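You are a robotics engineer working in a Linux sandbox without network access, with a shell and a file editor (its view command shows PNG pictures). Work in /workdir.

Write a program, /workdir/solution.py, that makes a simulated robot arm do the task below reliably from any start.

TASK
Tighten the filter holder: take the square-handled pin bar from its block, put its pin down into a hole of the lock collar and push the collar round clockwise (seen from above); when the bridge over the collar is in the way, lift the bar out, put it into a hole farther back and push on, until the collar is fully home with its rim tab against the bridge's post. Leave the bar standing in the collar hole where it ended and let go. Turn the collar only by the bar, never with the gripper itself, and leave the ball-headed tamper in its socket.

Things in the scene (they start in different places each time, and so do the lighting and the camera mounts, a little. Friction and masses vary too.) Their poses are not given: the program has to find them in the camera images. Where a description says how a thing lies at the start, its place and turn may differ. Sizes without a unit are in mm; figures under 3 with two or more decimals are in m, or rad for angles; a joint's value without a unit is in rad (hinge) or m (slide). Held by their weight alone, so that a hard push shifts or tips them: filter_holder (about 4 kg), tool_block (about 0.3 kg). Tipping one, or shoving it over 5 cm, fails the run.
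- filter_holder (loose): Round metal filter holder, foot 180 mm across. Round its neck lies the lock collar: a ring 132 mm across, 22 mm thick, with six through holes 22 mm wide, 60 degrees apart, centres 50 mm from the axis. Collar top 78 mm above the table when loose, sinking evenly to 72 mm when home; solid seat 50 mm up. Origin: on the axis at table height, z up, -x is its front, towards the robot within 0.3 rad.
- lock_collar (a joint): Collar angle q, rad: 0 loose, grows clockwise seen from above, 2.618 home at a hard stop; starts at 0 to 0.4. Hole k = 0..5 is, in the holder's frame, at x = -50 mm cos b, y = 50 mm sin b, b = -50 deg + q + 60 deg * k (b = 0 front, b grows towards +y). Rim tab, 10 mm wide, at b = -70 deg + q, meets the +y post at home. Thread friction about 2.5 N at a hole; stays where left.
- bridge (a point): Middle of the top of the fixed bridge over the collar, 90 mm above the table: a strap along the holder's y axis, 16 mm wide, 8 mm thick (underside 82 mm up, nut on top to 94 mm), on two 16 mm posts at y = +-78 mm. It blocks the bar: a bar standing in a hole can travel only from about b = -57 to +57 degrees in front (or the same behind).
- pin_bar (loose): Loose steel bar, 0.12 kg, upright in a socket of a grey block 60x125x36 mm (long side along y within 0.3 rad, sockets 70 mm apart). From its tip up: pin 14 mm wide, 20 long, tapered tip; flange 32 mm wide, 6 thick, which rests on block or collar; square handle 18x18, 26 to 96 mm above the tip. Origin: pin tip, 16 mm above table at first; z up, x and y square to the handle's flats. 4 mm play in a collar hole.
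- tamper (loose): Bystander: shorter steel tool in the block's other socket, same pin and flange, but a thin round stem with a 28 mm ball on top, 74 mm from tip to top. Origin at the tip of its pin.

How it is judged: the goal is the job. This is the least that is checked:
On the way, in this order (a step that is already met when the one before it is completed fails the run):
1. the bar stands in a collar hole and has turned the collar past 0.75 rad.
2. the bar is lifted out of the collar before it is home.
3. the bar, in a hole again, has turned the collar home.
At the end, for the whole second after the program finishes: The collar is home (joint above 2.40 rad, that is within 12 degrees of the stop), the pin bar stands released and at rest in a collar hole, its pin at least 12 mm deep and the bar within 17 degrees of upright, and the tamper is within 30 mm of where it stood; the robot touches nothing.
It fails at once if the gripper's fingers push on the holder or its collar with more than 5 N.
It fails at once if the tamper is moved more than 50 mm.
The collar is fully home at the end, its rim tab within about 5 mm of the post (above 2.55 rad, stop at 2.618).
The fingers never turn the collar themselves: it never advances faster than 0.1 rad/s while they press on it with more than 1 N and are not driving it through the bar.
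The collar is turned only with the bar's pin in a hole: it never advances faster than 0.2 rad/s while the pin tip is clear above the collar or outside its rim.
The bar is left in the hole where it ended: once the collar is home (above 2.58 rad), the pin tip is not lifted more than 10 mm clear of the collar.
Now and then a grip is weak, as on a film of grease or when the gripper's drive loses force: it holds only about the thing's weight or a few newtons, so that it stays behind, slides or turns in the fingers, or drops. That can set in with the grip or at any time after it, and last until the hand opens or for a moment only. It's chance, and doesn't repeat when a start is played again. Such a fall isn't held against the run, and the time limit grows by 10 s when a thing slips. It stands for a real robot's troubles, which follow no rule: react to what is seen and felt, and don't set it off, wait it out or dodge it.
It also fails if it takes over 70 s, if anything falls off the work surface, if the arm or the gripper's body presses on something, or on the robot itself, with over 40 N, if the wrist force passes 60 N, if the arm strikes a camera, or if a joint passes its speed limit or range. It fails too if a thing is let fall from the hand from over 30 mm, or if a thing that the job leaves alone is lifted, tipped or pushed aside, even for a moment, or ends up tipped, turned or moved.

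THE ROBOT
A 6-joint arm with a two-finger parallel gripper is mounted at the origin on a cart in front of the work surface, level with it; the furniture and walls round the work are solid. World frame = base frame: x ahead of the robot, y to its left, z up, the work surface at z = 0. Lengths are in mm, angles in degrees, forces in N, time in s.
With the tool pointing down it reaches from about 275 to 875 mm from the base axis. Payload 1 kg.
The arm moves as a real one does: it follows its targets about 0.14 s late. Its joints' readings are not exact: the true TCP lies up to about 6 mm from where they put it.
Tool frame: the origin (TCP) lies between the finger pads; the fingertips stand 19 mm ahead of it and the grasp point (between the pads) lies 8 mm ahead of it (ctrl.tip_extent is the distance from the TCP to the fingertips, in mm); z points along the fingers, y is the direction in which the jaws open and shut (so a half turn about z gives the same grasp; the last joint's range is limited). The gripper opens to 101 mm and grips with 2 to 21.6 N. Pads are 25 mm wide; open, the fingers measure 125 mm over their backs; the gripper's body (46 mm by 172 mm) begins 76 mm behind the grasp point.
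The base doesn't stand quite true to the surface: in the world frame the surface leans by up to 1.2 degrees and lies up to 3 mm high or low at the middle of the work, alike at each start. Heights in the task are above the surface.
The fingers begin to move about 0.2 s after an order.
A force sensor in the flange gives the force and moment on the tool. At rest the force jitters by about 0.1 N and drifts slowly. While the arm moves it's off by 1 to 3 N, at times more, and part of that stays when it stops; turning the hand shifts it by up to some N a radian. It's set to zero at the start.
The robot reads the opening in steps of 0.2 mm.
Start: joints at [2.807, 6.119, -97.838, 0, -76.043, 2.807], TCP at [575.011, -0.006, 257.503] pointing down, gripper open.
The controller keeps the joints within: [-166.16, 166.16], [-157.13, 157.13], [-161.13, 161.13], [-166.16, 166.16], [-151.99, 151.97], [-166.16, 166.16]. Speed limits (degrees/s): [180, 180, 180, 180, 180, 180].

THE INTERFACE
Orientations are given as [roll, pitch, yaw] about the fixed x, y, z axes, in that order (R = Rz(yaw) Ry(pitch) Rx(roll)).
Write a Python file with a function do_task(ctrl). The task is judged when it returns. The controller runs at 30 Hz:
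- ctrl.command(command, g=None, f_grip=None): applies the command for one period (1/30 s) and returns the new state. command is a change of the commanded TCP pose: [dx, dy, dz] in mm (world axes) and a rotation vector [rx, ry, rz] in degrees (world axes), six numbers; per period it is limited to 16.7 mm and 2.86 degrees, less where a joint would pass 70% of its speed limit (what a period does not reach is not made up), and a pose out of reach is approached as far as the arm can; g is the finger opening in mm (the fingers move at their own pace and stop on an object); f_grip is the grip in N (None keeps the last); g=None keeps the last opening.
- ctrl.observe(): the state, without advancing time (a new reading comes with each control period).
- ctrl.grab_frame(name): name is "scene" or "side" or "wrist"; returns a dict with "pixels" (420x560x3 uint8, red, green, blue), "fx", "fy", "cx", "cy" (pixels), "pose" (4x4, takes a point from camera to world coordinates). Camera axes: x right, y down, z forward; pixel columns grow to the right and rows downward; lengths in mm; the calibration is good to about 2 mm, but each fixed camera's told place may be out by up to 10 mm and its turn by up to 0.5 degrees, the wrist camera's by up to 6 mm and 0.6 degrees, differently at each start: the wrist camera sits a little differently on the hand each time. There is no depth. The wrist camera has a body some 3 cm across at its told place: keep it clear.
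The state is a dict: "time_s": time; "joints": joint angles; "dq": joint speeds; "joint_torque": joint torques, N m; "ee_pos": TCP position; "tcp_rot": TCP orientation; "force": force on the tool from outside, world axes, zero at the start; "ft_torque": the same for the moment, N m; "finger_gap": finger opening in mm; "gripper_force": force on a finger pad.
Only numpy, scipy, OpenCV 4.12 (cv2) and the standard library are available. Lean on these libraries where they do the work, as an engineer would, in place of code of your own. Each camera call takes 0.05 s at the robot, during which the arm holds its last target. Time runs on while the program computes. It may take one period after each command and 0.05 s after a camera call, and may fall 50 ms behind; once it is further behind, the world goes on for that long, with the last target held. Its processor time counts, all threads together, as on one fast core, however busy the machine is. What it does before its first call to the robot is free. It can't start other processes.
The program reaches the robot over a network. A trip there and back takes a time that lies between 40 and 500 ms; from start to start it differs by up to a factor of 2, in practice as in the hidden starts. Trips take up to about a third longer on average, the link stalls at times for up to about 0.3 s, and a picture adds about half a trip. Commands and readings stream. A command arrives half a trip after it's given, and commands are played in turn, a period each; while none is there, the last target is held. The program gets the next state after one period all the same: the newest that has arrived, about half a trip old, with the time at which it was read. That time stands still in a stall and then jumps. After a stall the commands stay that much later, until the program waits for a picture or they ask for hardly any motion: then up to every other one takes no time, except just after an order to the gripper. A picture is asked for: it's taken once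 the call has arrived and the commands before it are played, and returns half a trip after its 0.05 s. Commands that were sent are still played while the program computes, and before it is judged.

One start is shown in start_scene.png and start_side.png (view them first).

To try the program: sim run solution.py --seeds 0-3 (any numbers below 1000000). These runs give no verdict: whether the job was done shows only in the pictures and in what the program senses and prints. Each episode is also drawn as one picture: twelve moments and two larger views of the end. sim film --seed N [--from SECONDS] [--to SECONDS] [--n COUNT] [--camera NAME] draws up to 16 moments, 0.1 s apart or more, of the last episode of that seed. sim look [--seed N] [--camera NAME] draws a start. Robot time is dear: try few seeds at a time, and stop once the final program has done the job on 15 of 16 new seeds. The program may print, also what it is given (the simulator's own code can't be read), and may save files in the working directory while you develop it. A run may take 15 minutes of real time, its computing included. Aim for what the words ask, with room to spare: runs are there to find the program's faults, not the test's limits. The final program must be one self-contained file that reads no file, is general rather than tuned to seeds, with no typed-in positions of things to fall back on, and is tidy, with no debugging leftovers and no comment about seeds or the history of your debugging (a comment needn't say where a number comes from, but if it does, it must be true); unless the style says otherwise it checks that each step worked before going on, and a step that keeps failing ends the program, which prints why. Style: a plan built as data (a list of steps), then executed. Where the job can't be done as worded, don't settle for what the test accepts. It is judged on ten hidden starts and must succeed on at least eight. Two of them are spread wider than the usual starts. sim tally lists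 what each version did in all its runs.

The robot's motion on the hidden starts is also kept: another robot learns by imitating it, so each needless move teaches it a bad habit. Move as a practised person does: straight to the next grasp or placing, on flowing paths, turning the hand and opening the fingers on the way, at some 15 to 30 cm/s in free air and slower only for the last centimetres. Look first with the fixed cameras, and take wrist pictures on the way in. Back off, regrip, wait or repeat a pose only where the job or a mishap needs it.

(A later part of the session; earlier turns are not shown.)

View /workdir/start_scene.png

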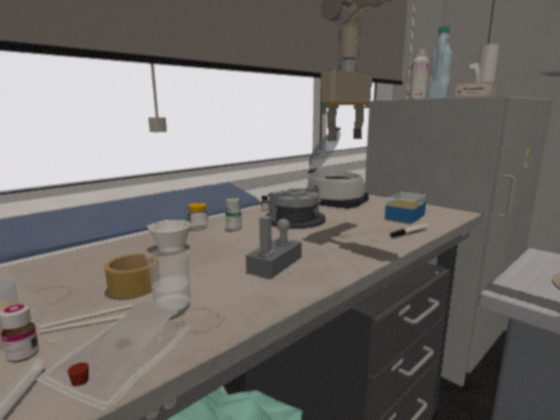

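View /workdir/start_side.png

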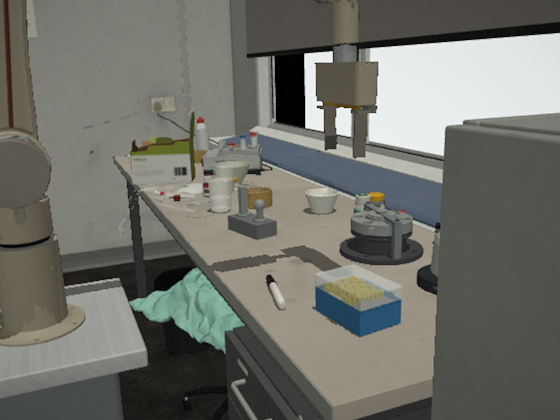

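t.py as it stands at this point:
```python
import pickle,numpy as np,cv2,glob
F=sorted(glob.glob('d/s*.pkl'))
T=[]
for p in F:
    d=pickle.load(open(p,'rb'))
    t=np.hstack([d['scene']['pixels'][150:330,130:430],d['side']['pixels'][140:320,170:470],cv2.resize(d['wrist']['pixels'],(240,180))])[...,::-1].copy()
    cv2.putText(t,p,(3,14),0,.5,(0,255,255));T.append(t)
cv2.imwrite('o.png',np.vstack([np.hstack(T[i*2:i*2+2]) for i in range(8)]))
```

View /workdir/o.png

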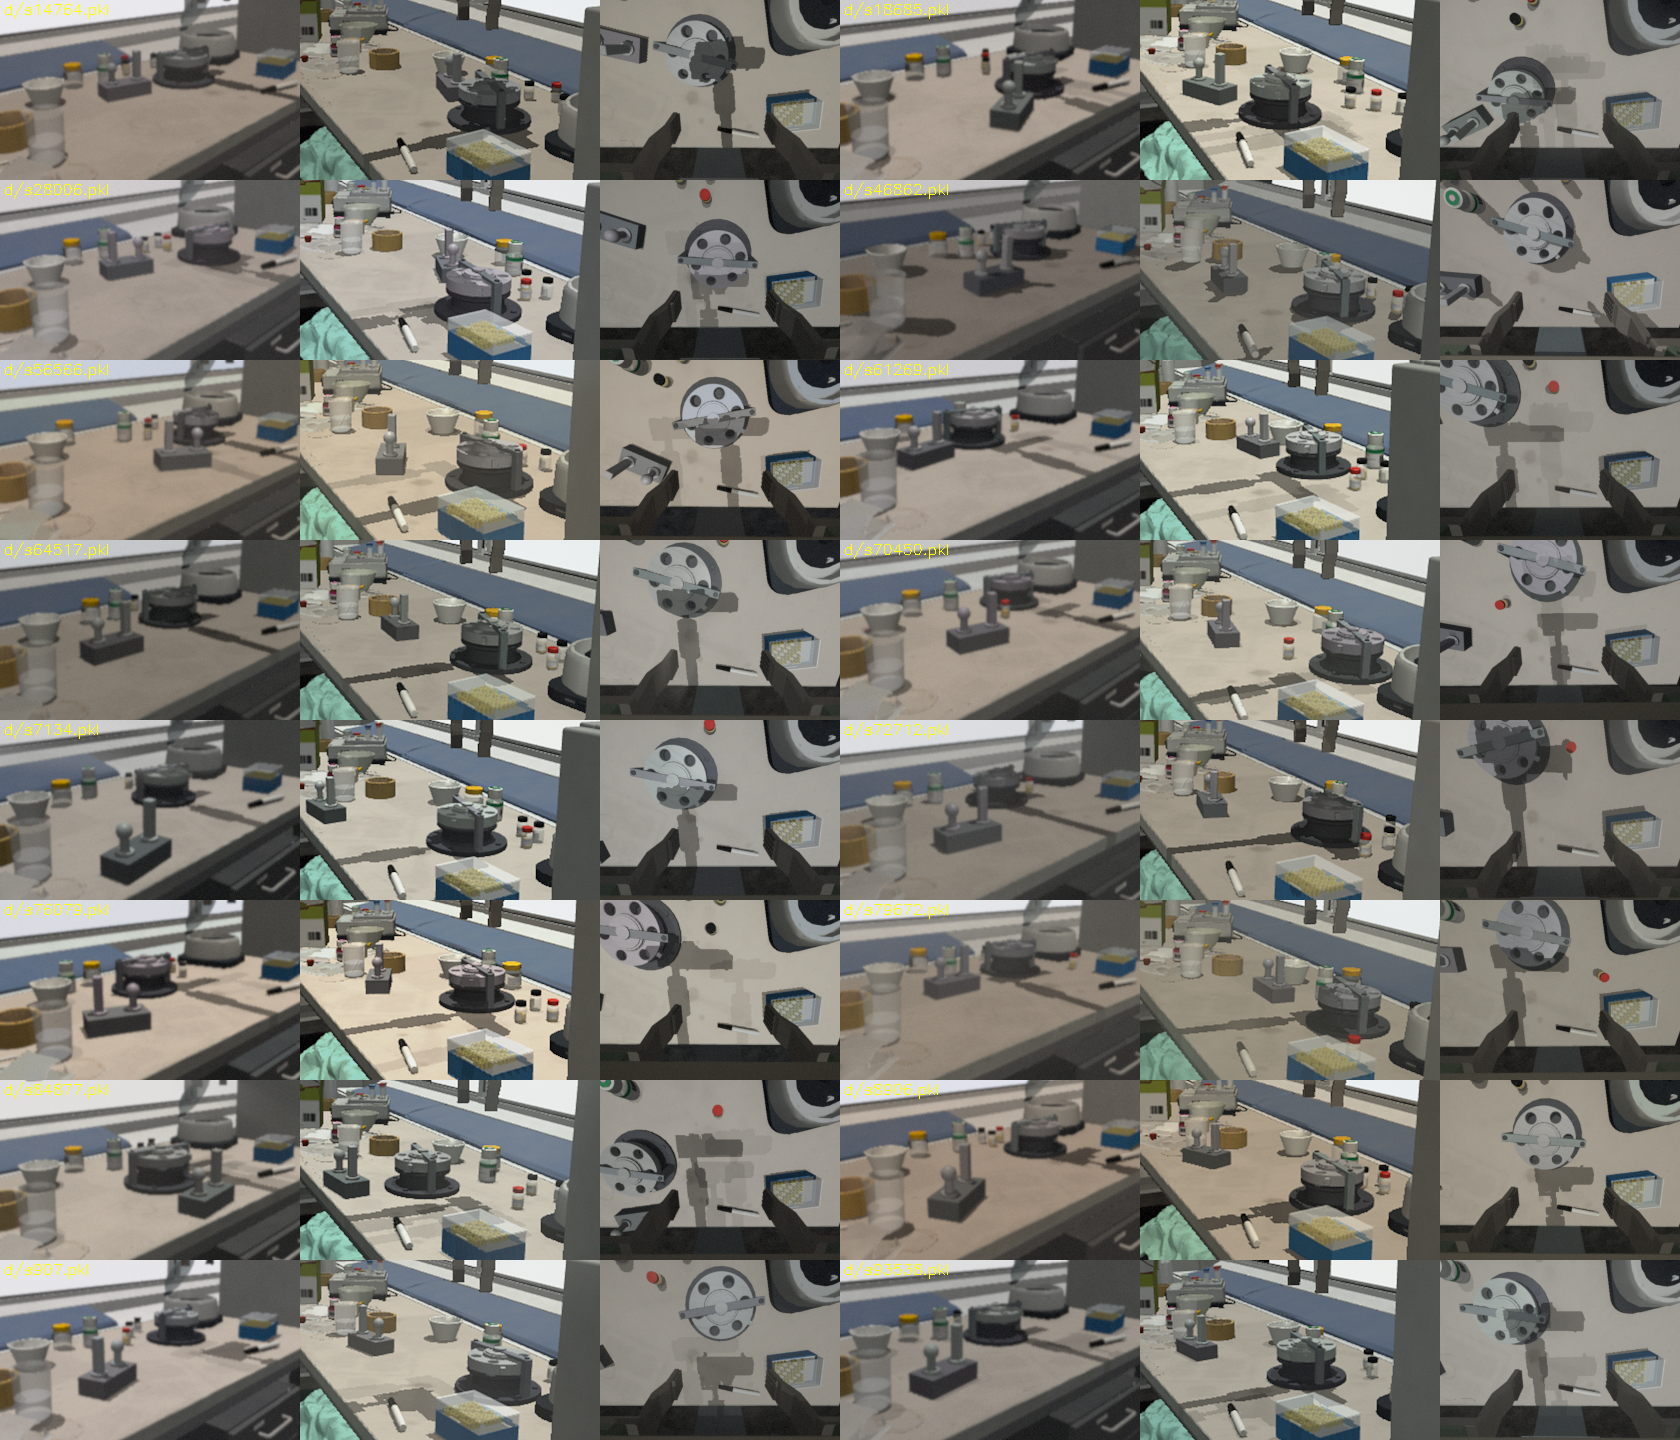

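```bash
cd /workdir; cat > vis.py <<'E'
import cv2
import numpy as np
from scipy import ndimage, optimize
from scipy.spatial.transform import Rotation

cv2.setNumThreads(1)

# ---------------------------------------------------------------- geometry

HOLE_CIRCLE = 50.0
HOME = 150.0
PIN_LENGTH = 20.0
BLOCK_TOP = 36.0
SOCKET = 35.0
DARK, GREY, LIGHT, TABLE = -2, -1, 0, 0


def frame(xyz=(0, 0, 0), yaw=0.0, lean=(0, 0)):
    """Pose matrix: a turn about z, then a lean (rotation vector about x and y), in degrees."""
    c, s = np.cos(np.radians(yaw)), np.sin(np.radians(yaw))
    pose = np.array([[c, -s, 0, xyz[0]], [s, c, 0, xyz[1]], [0, 0, 1, xyz[2]], [0, 0, 0, 1.0]])
    if lean[0] or lean[1]:
        pose[:3, :3] = cv2.Rodrigues(np.radians([lean[0], lean[1], 0.0]))[0] @ pose[:3, :3]
    return pose


def apply(pose, points):
    return np.asarray(points, float) @ pose[:3, :3].T + pose[:3, 3]


def unit(v):
    return v / (np.linalg.norm(v, axis=-1, keepdims=True) + 1e-9)


def wrap(angle, period=360.0):
    return (angle + period / 2) % period - period / 2


def on_collar(b, z=0.0, radius=HOLE_CIRCLE):
    """Point at bearing b in the holder's frame."""
    return np.array([-radius * np.cos(np.radians(b)), radius * np.sin(np.radians(b)), z])


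def collar_top(q):
    return 78.0 - 6.0 * q / HOME


def line_samples(a, b, step):
    a, b = np.asarray(a, float), np.asarray(b, float)
    n = max(1, round(np.linalg.norm(b - a) / step))
    return a + np.outer((np.arange(n) + 0.5) / n, b - a), np.tile(unit(b - a), (n, 1))


def circle_samples(centre, radius, step, u=(1, 0, 0), v=(0, 1, 0)):
    n = max(10, round(2 * np.pi * radius / step))
    angle = np.arange(n) * 2 * np.pi / n
    c, s = np.cos(angle), np.sin(angle)
    return centre + radius * (np.outer(c, u) + np.outer(s, v)), np.outer(c, v) - np.outer(s, u)


class Solid:
    """Box, cylinder, disc or ball fixed to one of a model's frames, standing from z0 to z1."""
    ROUND_AXES = {"box": (0, 0, 0), "cylinder": (1, 1, 0), "disc": (1, 1, 0), "ball": (1, 1, 1)}

    def __init__(self, kind, link, width, z0, z1, shade, at=(0, 0), length=None):
        self.kind, self.link, self.shade = kind, link, shade
        self.centre = np.array([at[0], at[1], (z0 + z1) / 2])
        self.half = np.array([width, length or width, z1 - z0]) / 2
        self.round = np.array(self.ROUND_AXES[kind]) / self.half
        self.creases = {}

    def edges(self, eye, step):
        """Points and tangents of the solid's creases and of its outline seen from the eye."""
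        c, h, up = self.centre, self.half, np.array([0, 0, self.half[2]])
        if step not in self.creases:
            if self.kind == "box":
                corners = np.array(list(np.ndindex(2, 2, 2))) * 2 - 1
                self.creases[step] = [line_samples(c + a * h, c + b * h, step) for a in corners
                                      for b in corners if (b - a).sum() == 2 and (b >= a).all()]
            else:
                ends = {"cylinder": (up, -up), "disc": (up,), "ball": ()}[self.kind]
                self.creases[step] = [circle_samples(c + end, h[0], step) for end in ends]
        outline = []
        if self.kind in ("cylinder", "ball"):
            ray = eye - c
            across = unit(np.array([-ray[1], ray[0], 0]))
            if self.kind == "ball":
                outline = [circle_samples(c, h[0], step, across, np.cross(unit(ray), across))]
            else:
                outline = [line_samples(c + s * across - up, c + s * across + up, step)
                           for s in (h[0], -h[0])]
        return [np.vstack(part) for part in zip(*self.creases[step], *outline)]


class Model:
    """Solids on frames; frames(x) gives the frames' poses for the parameters x."""

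    def __init__(self, solids, frames):
        self.solids, self.frames = solids, frames
        for name in ("link", "centre", "half", "round", "shade"):
            setattr(self, name, np.array([getattr(s, name) for s in solids]))

    def cast(self, poses, eye, targets):
        """First hit on each ray from the eye, as a share of the way to its target, and its solid."""
        pose = poses[self.link]
        origin = (np.einsum("sji,sj->si", pose[:, :3, :3], eye - pose[:, :3, 3]) - self.centre)
        origin, half = origin[:, :, None], self.half[:, :, None]
        ray = pose[:, :3, :3].transpose(0, 2, 1) @ (targets - eye).T + 1e-9
        middle, span = -origin / ray, half / np.abs(ray)
        enter, leave = (middle - span).max(1), (middle + span).min(1)
        origin, ray = origin * self.round[:, :, None], ray * self.round[:, :, None]
        a, b = (ray * ray).sum(1) + 1e-12, (origin * ray).sum(1)
        root = b * b - a * ((origin * origin).sum(1) - 1)
        span = np.sqrt(np.maximum(root, 0))
        enter, leave = np.maximum(enter, (-b - span) / a), np.minimum(leave, (-b + span) / a)
        enter[(root <= 0) | (enter > leave) | (leave < 0)] = np.inf
        return enter.min(0), enter.argmin(0)

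    def edges(self, x, view, step):
        """Visible edge samples: frame index, point in that frame, tangent, sign of the contrast."""
        poses = np.array(self.frames(x))
        eyes = [(view.eye - p[:3, 3]) @ p[:3, :3] for p in poses]
        parts = [s.edges(eyes[s.link], step) for s in self.solids]
        link = np.repeat(self.link, [len(p[0]) for p in parts])
        local, tangent = (np.vstack(part) for part in zip(*parts))
        points = place(poses, link, local)
        ray = points - view.eye
        seen = (1 - self.cast(poses, view.eye, points)[0]) * np.linalg.norm(ray, axis=1) < 1.5
        link, local, points, ray = link[seen], local[seen], points[seen], ray[seen]
        tangent = np.einsum("nij,nj->ni", poses[link, :3, :3], tangent[seen])
        aside = unit(np.cross(ray, tangent))
        hit, solid = self.cast(poses, view.eye, np.vstack([points + aside, points - aside]))
        plus, minus = np.where(np.isinf(hit), TABLE, self.shade[solid]).reshape(2, -1)
        return link, local, aside, np.sign(plus - minus)


def place(poses, link, local):
    return np.einsum("nij,nj->ni", poses[link, :3, :3], local) + poses[link, :3, 3]


def holder_frames(x):
    """x: position, yaw, collar angle, lean."""
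    base = frame(x[:3], x[3], x[5:7])
    return [base, base @ frame((0, 0, collar_top(x[4])), -x[4])]


def block_frames(x):
    """x: position, yaw, the bar's side (+-1)."""
    base = frame(x[:3], x[3])
    return [base] + [base @ frame((0, side * SOCKET, BLOCK_TOP - PIN_LENGTH))
                     for side in (x[4], -x[4])]


def bar_frames(x):
    """x: position of the pin's tip, yaw, lean."""
    return [frame(x[:3], x[3], x[4:6])]


def bar_solids(link):
    return [Solid("cylinder", link, 32, 20, 26, LIGHT), Solid("box", link, 18, 26, 96, LIGHT)]


HOLDER = Model(
    [Solid("cylinder", 0, 180, 0, 12, DARK), Solid("cylinder", 0, 124, 12, 50, DARK),
     Solid("box", 0, 16, 82, 90, GREY, length=172), Solid("disc", 0, 24, 90, 94, LIGHT),
     Solid("cylinder", 1, 132, -22, 0, LIGHT)]
    + [Solid("box", 0, 16, 12, 82, GREY, at=(0, y)) for y in (-78, 78)]
    + [Solid("disc", 0, 10, 90, 92, DARK, at=(0, y)) for y in (-78, 78)]
    + [Solid("disc", 1, 22.5, 0, 0.05, DARK, at=on_collar(-50 + 60 * k)) for k in range(6)],
    holder_frames)
BLOCK = Model(
    [Solid("box", 0, 60, 0, BLOCK_TOP, GREY, length=125), *bar_solids(1),
     Solid("cylinder", 2, 32, 20, 26, LIGHT), Solid("ball", 2, 28, 46, 74, LIGHT)], block_frames)
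BAR = Model(bar_solids(0), bar_frames)

# ---------------------------------------------------------------- vision


class View:
    """One picture with its camera."""

    def __init__(self, shot, pose=None):
        self.focal = np.array([shot["fx"], shot["fy"]])
        self.centre = np.array([shot["cx"], shot["cy"]])
        self.pose = np.array(shot["pose"] if pose is None else pose, float)
        self.grey = cv2.GaussianBlur(cv2.cvtColor(shot["pixels"], cv2.COLOR_RGB2GRAY)
                                     .astype(np.float32), (0, 0), 0.7)
        self.free = np.zeros(self.grey.shape, np.uint8)
        self.free[3:-3, 3:-3] = 1
        self.gradients = {}

    @property
    def eye(self):
        return self.pose[:3, 3]

    def project(self, points):
        local = (points - self.eye) @ self.pose[:3, :3]
        return local[..., :2] / np.maximum(local[..., 2:], 1) * self.focal + self.centre

    def ray(self, pixel):
        return unit(self.pose[:3, :3] @ np.append((pixel - self.centre) / self.focal, 1))

    def gradient(self, blur):
        """Gradient of the log brightness, scaled so that a step's height does not depend on blur."""
        if blur not in self.gradients:
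            image = cv2.GaussianBlur(np.log(self.grey + 10), (0, 0), blur) * np.hypot(blur, 1) * 2.5
            self.gradients[blur] = np.dstack([cv2.Sobel(image, -1, 1, 0), cv2.Sobel(image, -1, 0, 1)]) / 8
        return self.gradients[blur]

    def outline(self, model, x, step):
        """The model's visible edge samples with their pixels and normals in the picture."""
        link, local, aside, sign = model.edges(x, self, step)
        points = place(np.array(model.frames(x)), link, local)
        pixels = self.project(points)
        keep = sample(self.free, pixels[None], cv2.INTER_NEAREST)[0] > 0
        normals = unit((aside @ self.pose[:3, :3])[:, :2])
        return link[keep], local[keep], pixels[keep], normals[keep], sign[keep]


def sample(image, pixels, method=cv2.INTER_LINEAR):
    return cv2.remap(image, pixels.astype(np.float32), None, method)


def match(view, model, x, step, reach, stride=1):
    """Slide the model's edges over the picture: best mean edge response and where x's origin falls."""
    _, _, pixels, normals, sign = view.outline(model, x, step)
    origin = view.project(np.asarray(x[:3], float))
    if len(pixels) < 12:
        return 0.0, origin
    offsets = np.arange(-reach, reach + 1, stride, dtype=np.float32)
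    shifts = np.stack(np.meshgrid(offsets, offsets), -1).reshape(-1, 2)
    gradient = sample(view.gradient(0.6 * stride), pixels.astype(np.float32)[:, None] + shifts)
    nx, ny = normals.astype(np.float32).T[:, :, None]
    across = gradient[..., 0] * nx + gradient[..., 1] * ny
    along = np.abs(gradient[..., 0] * ny - gradient[..., 1] * nx)
    across = np.where(sign[:, None] == 0, np.abs(across), across * sign[:, None].astype(np.float32))
    score = np.clip((across - along) / 0.25, -0.3, 1).mean(0)
    best = score.argmax()
    return float(score[best]), origin + shifts[best]


def find_edges(view, pixels, normals, sign, reach):
    """Offset along each normal to the likeliest edge within reach, and that edge's contrast."""
    offsets = np.arange(-reach - 1, reach + 1.1, 0.5)
    profile = sample(view.grey, pixels[:, None] + normals[:, None] * offsets[:, None])
    slope = np.gradient(profile, 0.5, axis=1)
    slope = ndimage.gaussian_filter1d(slope, 1.0, axis=1)
    slope = np.where(sign[:, None] == 0, np.abs(slope), slope * sign[:, None])
    left, mid, right = slope[:, :-2], slope[:, 1:-1], slope[:, 2:]
    contrast = 3 * mid / (profile[:, 1:-1] + 10) * ((mid >= left) & (mid > right) & (mid > 1))
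    best = (np.minimum(contrast, 0.3) * np.exp(-(offsets[1:-1] / reach) ** 2)).argmax(1)
    at = np.arange(len(best)), best
    fraction = (left[at] - right[at]) / np.minimum(left[at] - 2 * mid[at] + right[at], -1e-6) / 2
    return offsets[1:-1][best] + 0.5 * np.clip(fraction, -1, 1), contrast[at]


def refine(views, model, start, sigma, prior=None, step=3.0, reaches=(5, 3, 2, 2)):
    """Fit the model's edges to the pictures. Parameters of zero sigma stay fixed.

    Returns the parameters and the share of the model's edges that lie on a picture's edge."""
    x, sigma = np.array(start, float), np.array(sigma, float)
    prior = x.copy() if prior is None else np.array(prior, float)
    free = sigma > 0
    share = 0.0
    for reach in reaches:
        rows, misses, weights = [], [], []
        poses = np.array(model.frames(x))
        nudged = [np.array(model.frames(x + d)) for d in 0.01 * np.diag(sigma)[free]]
        for view in views:
            link, local, pixels, normals, sign = view.outline(model, x, step)
            if len(link) < 12:
                continue
            offset, contrast = find_edges(view, pixels, normals, sign, reach)
            rows.append(np.column_stack([((view.project(place(p, link, local)) - pixels) * normals).sum(1)
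                                         for p in nudged]) / 0.01)
            misses.append(offset)
            weights.append(np.clip(contrast / 0.15, 0, 1))
        if not rows:
            return x, 0.0
        jacobian, miss, weight = np.vstack(rows), np.concatenate(misses), np.concatenate(weights)
        pull = (prior - x)[free] / sigma[free]
        change = np.zeros(free.sum())
        for _ in range(5):
            w = np.sqrt(weight / (1 + ((miss - jacobian @ change) / (0.25 * reach)) ** 2))
            change = np.linalg.lstsq(np.vstack([jacobian * w[:, None], np.eye(len(pull))]),
                                     np.concatenate([miss * w, pull]), rcond=None)[0]
        x[free] += change * sigma[free]
        share = float(np.mean((np.abs(miss - jacobian @ change) < 1) & (weight > 0.3)))
    return x, share


def dark_spots(views, radius, height, count):
    """Places within the arm's reach where the fixed cameras show a dark body on the light table."""
    grid = np.stack(np.meshgrid(np.arange(250, 900, 8.0), np.arange(-700, 700, 8.0), [0.0]), -1)[:, :, 0]
    total = 0
    for view in views:
        image = np.log(cv2.GaussianBlur(view.grey, (0, 0), 2) + 10)
        towards = unit((view.eye - grid) * [1, 1, 0])
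        aside = np.cross(towards, [0, 0, 1])

        def shade(forward, sideways, z):
            return sample(image, view.project(grid + towards * forward + aside * sideways + [0, 0, z]))

        inner, outer = radius
        body = np.mean([shade(inner, s * 0.7 * inner, height) for s in (-1, 0, 1)], 0)
        around = [shade(f * outer, s * outer, 0) - body
                  for f, s in ((1.4, 0), (1, 0.8), (1, -0.8), (0, 1), (0, -1))]
        score = np.clip(around, -0.2, 0.6).mean(0) * (body > 0)
        total = total + ndimage.gaussian_filter(ndimage.maximum_filter(score, 3), 1)
    distance = np.linalg.norm(grid, axis=-1)
    total[(distance < 275) | (distance > 875)] = 0
    peaks = np.argwhere((total == ndimage.maximum_filter(total, 9)) & (total > 0))
    return [grid[tuple(p)] for p in sorted(peaks, key=lambda p: -total[tuple(p)])[:count]]


def triangulate(views, pixels, weights, near):
    """Point on the table closest to the weighted camera rays through the pixels."""
    rows, values = [np.diag([0.02, 0.02, 1.0])], [np.array([0.02, 0.02, 0]) * near]
    for view, pixel, weight in zip(views, pixels, weights):
        ray = view.ray(pixel)
        off_ray = weight * (np.eye(3) - np.outer(ray, ray))
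        rows.append(off_ray)
        values.append(off_ray @ view.eye)
    return np.linalg.lstsq(np.vstack(rows), np.concatenate(values), rcond=None)[0] * [1, 1, 0]


def best_match(views, model, guesses, step, reach, stride):
    """The guess that matches the pictures best, moved to where it matched, and its score."""
    results = [[match(view, model, x, step, reach, stride) for view in views] for x in guesses]
    best = int(np.argmax([sum(r[0] for r in result) for result in results]))
    scores, pixels = zip(*results[best])
    x = np.array(guesses[best], float)
    if len(views) == 1:
        ray = views[0].ray(pixels[0])
        x[:3] = views[0].eye + ray * (x[2] - views[0].eye[2]) / ray[2]
    else:
        x[:3] = triangulate(views, pixels, (np.array(scores) / max(max(scores), 1e-6)) ** 2, x[:3])
    return x, float(np.mean(scores))


def bearing(point):
    return np.degrees(np.arctan2(point[1], point[0]))


def spot_holder(views):
    guesses = [[*p, bearing(p), 12, 0, 0] for p in dark_spots(views, (60, 105), 25, 4)]
    x, _ = best_match(views, HOLDER, guesses, 14, 16, 2)
    guesses = [[*x[:3], bearing(x) + turn, 12, 0, 0] for turn in range(-40, 41, 10)]
    return best_match(views, HOLDER, guesses, 14, 8, 1)


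def spot_block(views, holder):
    spots = [p for p in dark_spots(views, (30, 80), 18, 8) if np.linalg.norm(p - holder[:3]) > 110]
    guesses = [[*p, yaw, side] for p in spots[:4] for yaw in (-30, 0, 30) for side in (-1, 1)]
    x, _ = best_match(views, BLOCK, guesses, 12, 16, 2)
    guesses = [[*x[:3], x[3] + turn, side] for turn in range(-30, 31, 10) for side in (-1, 1)]
    return best_match(views, BLOCK, guesses, 12, 8, 1)
E
cat > dev.py <<'E'
import pickle,numpy as np,cv2,glob,time
np.set_printoptions(precision=2,suppress=True,linewidth=200)
def draw(shot,view,items,box=None,k=3,step=3):
    im=cv2.resize(np.clip(shot['pixels'][...,::-1]*1.3,0,255).astype(np.uint8),None,fx=k,fy=k,interpolation=cv2.INTER_CUBIC)
    for m,x in items:
        _,_,p,n,s=view.outline(m,x,step)
        for q,ss in zip(p,s): cv2.circle(im,tuple(np.round((q+.5)*k-.5).astype(int)),1,(0,255,0) if ss else (0,0,255),-1)
    if box: x,y,w,h=box; im=im[y*k:(y+h)*k,x*k:(x+w)*k]
    return np.ascontiguousarray(im)
def sheet(T,n,name='o.png'):
    T=list(T)
    while len(T)%n:T.append(T[0]*0)
    cv2.imwrite(name,np.vstack([np.hstack(T[i:i+n]) for i in range(0,len(T),n)]))
E
cat > t.py <<'E'
from vis import *; from dev import *
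T=[]
for p in sorted(glob.glob('d/[sp]*.pkl')):
    d=pickle.load(open(p,'rb'))
    t=time.process_time()
    V=[View(d['scene']),View(d['side'])]
    h,hs=spot_holder(V); t1=time.process_time(); b,bs=spot_block(V,h)
    print(p,h,round(hs,2),round(bearing(h)),b,round(bs,2),round(bearing(b)),round(t1-t,2),round(time.process_time()-t1,2))
    T+= [draw(d[n],v,[(HOLDER,h),(BLOCK,b)],bx,k=2,step=8) for n,v,bx in zip(['scene','side'],V,[(160,170,220,130),(200,170,220,130)])]
sheet(T,4)
E
OMP_NUM_THREADS=1 python3 t.py
```

View /workdir/o.png

```text
d/p0.pkl [675.7  114.16  -0.    19.65  12.     0.     0.  ] 0.4 10 [505.39 272.57  -0.   -20.    -1.  ] 0.37 28 0.09 0.1
d/p1.pkl [527.04 101.06   0.    -9.11  12.     0.     0.  ] 0.39 11 [ 462.53 -182.19   -0.     10.      1.  ] 0.27 -21 0.08 0.1
d/p2.pkl [520.3   99.33   0.     0.82  12.     0.     0.  ] 0.46 11 [429.84 423.38  -0.     0.     1.  ] 0.49 45 0.08 0.1
d/p3.pkl [677.14 148.18   0.   -17.33  12.     0.     0.  ] 0.44 12 [568.92 384.44  -0.     0.     1.  ] 0.44 34 0.08 0.1
d/s14764.pkl [630.29  51.85   0.   -15.48  12.     0.     0.  ] 0.45 5 [647.45 253.36   0.   -10.    -1.  ] 0.37 21 0.08 0.1
d/s18685.pkl [542.75 105.48   0.    -8.68  12.     0.     0.  ] 0.37 11 [435.18 278.97  -0.    30.    -1.  ] 0.47 33 0.08 0.1
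d/s28006.pkl [583.69  14.69   0.     1.08  12.     0.     0.  ] 0.33 1 [650.31 267.45   0.   -20.     1.  ] 0.38 22 0.08 0.11
d/s46862.pkl [643.39  61.16   0.   -14.78  12.     0.     0.  ] 0.39 5 [495.04 302.17  -0.   -10.    -1.  ] 0.35 31 0.08 0.11
d/s56566.pkl [635.42   6.53   0.    10.79  12.     0.     0.  ] 0.39 1 [503.45 207.74   0.   -30.     1.  ] 0.46 22 0.09 0.11
d/s61269.pkl [684.24 172.61   0.   -16.2   12.     0.     0.  ] 0.46 14 [621.35 365.32  -0.    10.    -1.  ] 0.51 30 0.08 0.11
d/s64517.pkl [657.78  89.18   0.   -11.95  12.     0.     0.  ] 0.41 8 [554.21 365.94  -0.     0.    -1.  ] 0.53 33 0.08 0.11
d/s70450.pkl [705.19  30.21   0.   -17.51  12.     0.     0.  ] 0.41 2 [519.94 325.63  -0.   -10.    -1.  ] 0.47 32 0.08 0.11
d/s7134.pkl [615.18  99.48   0.   -10.63  12.     0.     0.  ] 0.43 9 [378.5  427.08  -0.    10.    -1.  ] 0.52 48 0.09 0.11
d/s72712.pkl [696.48 120.05   0.     9.68  12.     0.     0.  ] 0.37 10 [501.02 385.17  -0.   -10.    -1.  ] 0.43 38 0.09 0.11
d/s76079.pkl [674.88 200.11   0.    -2.89  12.     0.     0.  ] 0.46 17 [509.24 423.02   0.   -30.     1.  ] 0.41 40 0.08 0.1
d/s79672.pkl [676.48  61.42   0.   -14.74  12.     0.     0.  ] 0.36 5 [617.69 319.58   0.     0.    -1.  ] 0.42 27 0.08 0.11
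d/s84877.pkl [548.88 217.64   0.    -8.47  12.     0.     0.  ] 0.45 22 [371.94 250.86   0.    10.    -1.  ] 0.43 34 0.08 0.11
d/s8906.pkl [623.65  45.34  -0.    -5.94  12.     0.     0.  ] 0.44 4 [468.37 437.2   -0.    30.    -1.  ] 0.48 43 0.08 0.1
d/s907.pkl [637.26   1.72   0.    10.41  12.     0.     0.  ] 0.43 0 [491.76 395.72  -0.    20.     1.  ] 0.4 39 0.08 0.1
d/s93538.pkl [635.11 112.42   0.    -9.16  12.     0.     0.  ] 0.47 10 [473.84 419.14  -0.    10.    -1.  ] 0.5 41 0.08 0.11
```

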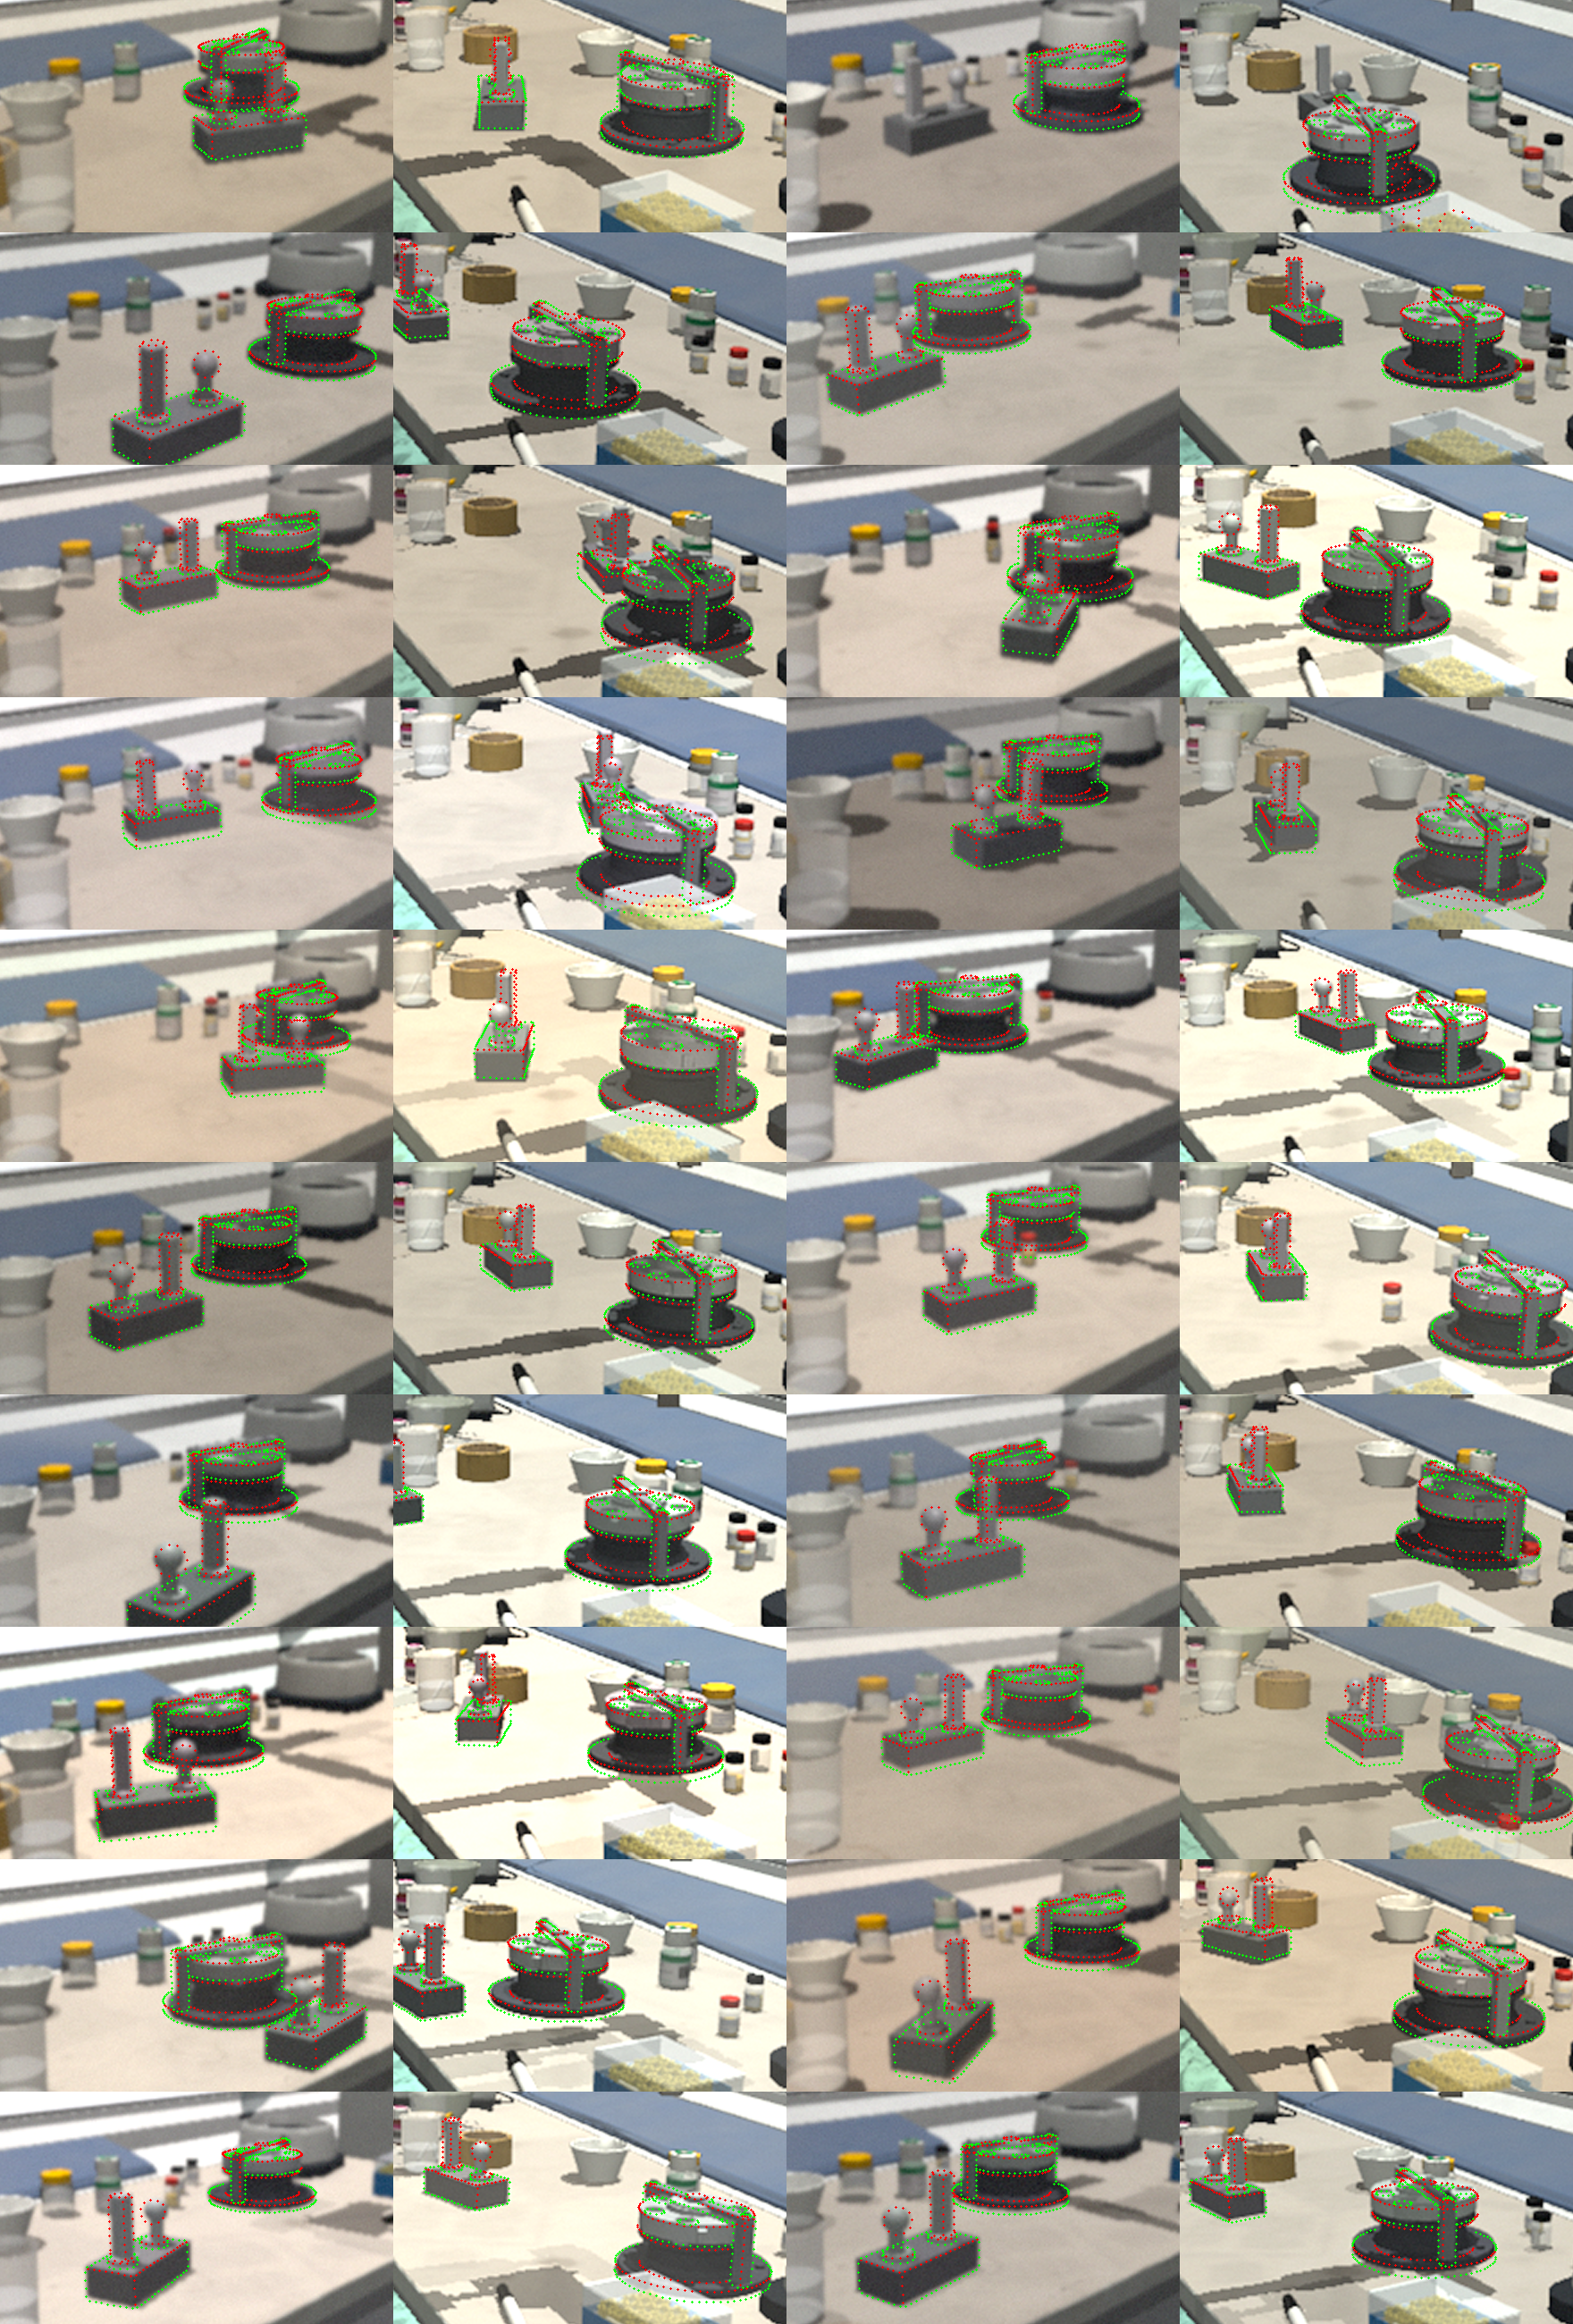

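```bash
cd /workdir; export OMP_NUM_THREADS=1; cat > t.py <<'E'
from vis import *; from dev import *
for p in sorted(glob.glob('d/[sp]*.pkl')):
    d=pickle.load(open(p,'rb'))
    V=[View(d['scene']),View(d['side'])]
    h,hs=spot_holder(V)
    S=[q for q in dark_spots(V,(30,80),18,16) if np.linalg.norm(q-h[:3])>110]
    R=[best_match(V,BLOCK,[[*q,yaw,side] for yaw in (-30,0,30) for side in (-1,1)],12,16,2) for q in S]
    sc=np.array([r[1] for r in R]); print(p,sc.argmax(),R[sc.argmax()][0],sc)
    S=dark_spots(V,(60,105),25,6); print('      ',np.array([best_match(V,HOLDER,[[*q,0,12,0,0]],14,16,2)[1] for q in S]))
log,fr=pickle.load(open('d/e0.pkl','rb'))
W=[(f,s) for n,f,s,c in fr if n=='wrist']
T=[]
for i in [0,5,6,7,8,9]:
    f,s=W[i]; v=View(f); t=time.process_time()
    x,sc=best_match([v],HOLDER,[[677,150,0,y,q,0,0] for y in (-27,-17,-7) for q in (0,8,16,24)],9,36,3)
    t1=time.process_time()
    x,sh=refine([v],HOLDER,x,[10,10,8,8,8,1,1],reaches=(8,5,3,2,2))
    print(i,x,round(sc,2),round(sh,2),t1-t,time.process_time()-t1)
    T.append(draw(f,v,[(HOLDER,x)],(20,0,400,280),k=2))
sheet(T,2)
E
python3 t.py
```

View /workdir/o.png

```text
d/p0.pkl 2 [510.71 271.73  -0.   -30.    -1.  ] [0.31 0.3  0.37 0.16 0.18 0.24 0.21 0.19 0.18 0.16 0.07 0.19 0.15 0.2  0.2 ]
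       [0.18 0.34 0.18 0.14 0.13 0.14]
d/p1.pkl 7 [578.9  319.94  -0.     0.     1.  ] [0.15 0.19 0.25 0.16 0.18 0.29 0.21 0.37 0.2  0.14 0.2  0.2  0.13 0.19 0.05]
       [0.33 0.14 0.12 0.13 0.15 0.07]
d/p2.pkl 2 [433.04 420.1   -0.     0.     1.  ] [0.32 0.22 0.48 0.19 0.16 0.2  0.15 0.18 0.2  0.22 0.22 0.2  0.14 0.19 0.21]
       [0.44 0.21 0.1  0.15 0.14 0.12]
d/p3.pkl 0 [571.06 383.85  -0.     0.     1.  ] [0.43 0.29 0.28 0.23 0.18 0.19 0.19 0.17 0.21 0.16 0.2  0.19 0.13 0.19 0.09]
       [0.13 0.34 0.19 0.18 0.12 0.17]
d/s14764.pkl 2 [656.32 248.37  -0.     0.    -1.  ] [0.29 0.2  0.3  0.25 0.2  0.22 0.19 0.2  0.14 0.08 0.24 0.16 0.18 0.19]
       [0.34 0.19 0.16 0.19 0.12 0.13]
d/s18685.pkl 1 [437.12 282.39  -0.    30.    -1.  ] [0.32 0.44 0.22 0.21 0.22 0.21 0.26 0.08 0.17 0.23 0.18 0.21 0.15 0.17 0.12]
       [0.36 0.21 0.11 0.15 0.14 0.15]
d/s28006.pkl 2 [659.44 268.27   0.   -30.    -1.  ] [0.27 0.18 0.31 0.2  0.23 0.2  0.15 0.11 0.23 0.13 0.13 0.24 0.19 0.15]
       [0.2  0.34 0.19 0.1  0.1  0.18]
d/s46862.pkl 0 [494.71 304.37  -0.     0.    -1.  ] [0.34 0.23 0.26 0.15 0.17 0.15 0.17 0.12 0.25 0.23 0.15 0.2  0.16 0.16 0.18]
       [0.3  0.09 0.12 0.13 0.14 0.15]
d/s56566.pkl 1 [501.71 204.75   0.   -30.     1.  ] [0.31 0.44 0.18 0.23 0.25 0.17 0.15 0.18 0.19 0.18 0.21 0.23 0.19 0.19]
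       [0.32 0.2  0.1  0.1  0.12 0.13]
d/s61269.pkl 1 [624.05 363.53  -0.     0.    -1.  ] [0.34 0.48 0.23 0.28 0.21 0.2  0.13 0.19 0.17 0.29 0.27 0.24 0.12 0.22 0.32]
       [0.19 0.37 0.16 0.17 0.17 0.15]
d/s64517.pkl 1 [555.32 367.15  -0.     0.    -1.  ] [0.28 0.51 0.29 0.18 0.16 0.19 0.19 0.17 0.21 0.19 0.16 0.16 0.17 0.16 0.13]
       [0.34 0.13 0.19 0.21 0.17 0.12]
d/s70450.pkl 0 [519.55 327.23   0.     0.    -1.  ] [0.34 0.3  0.19 0.27 0.2  0.2  0.19 0.16 0.22 0.18 0.17 0.22 0.24 0.2  0.15]
       [0.19 0.09 0.33 0.12 0.12 0.11]
d/s7134.pkl 2 [380.28 421.84  -0.     0.    -1.  ] [0.24 0.32 0.43 0.16 0.22 0.21 0.19 0.21 0.24 0.23 0.21 0.21 0.2  0.23]
       [0.36 0.19 0.2  0.16 0.12 0.17]
d/s72712.pkl 2 [499.33 385.55  -0.     0.    -1.  ] [0.28 0.28 0.34 0.15 0.18 0.23 0.17 0.14 0.25 0.19 0.14 0.06 0.09 0.22 0.18]
       [0.17 0.3  0.1  0.17 0.13 0.13]
d/s76079.pkl 1 [508.6  426.04   0.   -30.     1.  ] [0.34 0.4  0.25 0.26 0.17 0.21 0.24 0.27 0.24 0.23 0.29 0.22 0.23 0.16]
       [0.46 0.16 0.21 0.18 0.18 0.21]
d/s79672.pkl 1 [617.42 317.49   0.     0.    -1.  ] [0.29 0.42 0.26 0.14 0.13 0.17 0.2  0.19 0.21 0.13 0.1  0.24 0.15 0.12 0.1 ]
       [0.27 0.15 0.12 0.12 0.15 0.11]
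d/s84877.pkl 3 [374.37 251.    -0.     0.    -1.  ] [0.31 0.24 0.23 0.4  0.23 0.16 0.24 0.2  0.14 0.2  0.26 0.27 0.25 0.24 0.11]
       [0.37 0.18 0.18 0.15 0.15 0.17]
d/s8906.pkl 0 [468.34 436.48  -0.    30.    -1.  ] [0.48 0.3  0.21 0.18 0.19 0.22 0.23 0.18 0.16 0.19 0.2  0.24 0.18 0.19 0.16]
       [0.41 0.09 0.11 0.2  0.11 0.07]
d/s907.pkl 0 [492.17 394.96  -0.    30.     1.  ] [0.38 0.32 0.21 0.21 0.19 0.24 0.18 0.18 0.21 0.17 0.2  0.26 0.23 0.22 0.19]
       [0.12 0.24 0.39 0.35 0.15 0.15]
d/s93538.pkl 1 [473.84 419.14  -0.     0.    -1.  ] [0.31 0.44 0.21 0.27 0.21 0.16 0.22 0.25 0.24 0.12 0.2  0.17 0.17 0.19 0.25]
       [0.15 0.42 0.19 0.18 0.13 0.17]
0 [678.12 155.38   4.57 -16.44  12.23  -0.23  -0.45] 0.55 0.66 0.06890131600000071 0.021765518999999678
5 [677.91 155.41   2.87 -16.22  12.29   0.35   0.2 ] 0.57 0.78 0.058695751999999324 0.019763838000000256
6 [677.93 155.45   2.8  -16.18  12.36   0.33   0.14] 0.58 0.78 0.05981787300000008 0.019301308000000184
7 [681.77 152.51   2.36 -16.36  12.15  -0.04  -0.39] 0.58 0.83 0.04668549799999955 0.017477615999999863
8 [678.41 159.06   3.08 -16.34  12.16   0.32  -0.37] 0.62 0.68 0.05771487200000003 0.019263018000000187
9 [678.29 155.23   3.   -16.24  12.35   0.61  -0.07] 0.54 0.76 0.057053982000000225 0.019182966999999884
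```

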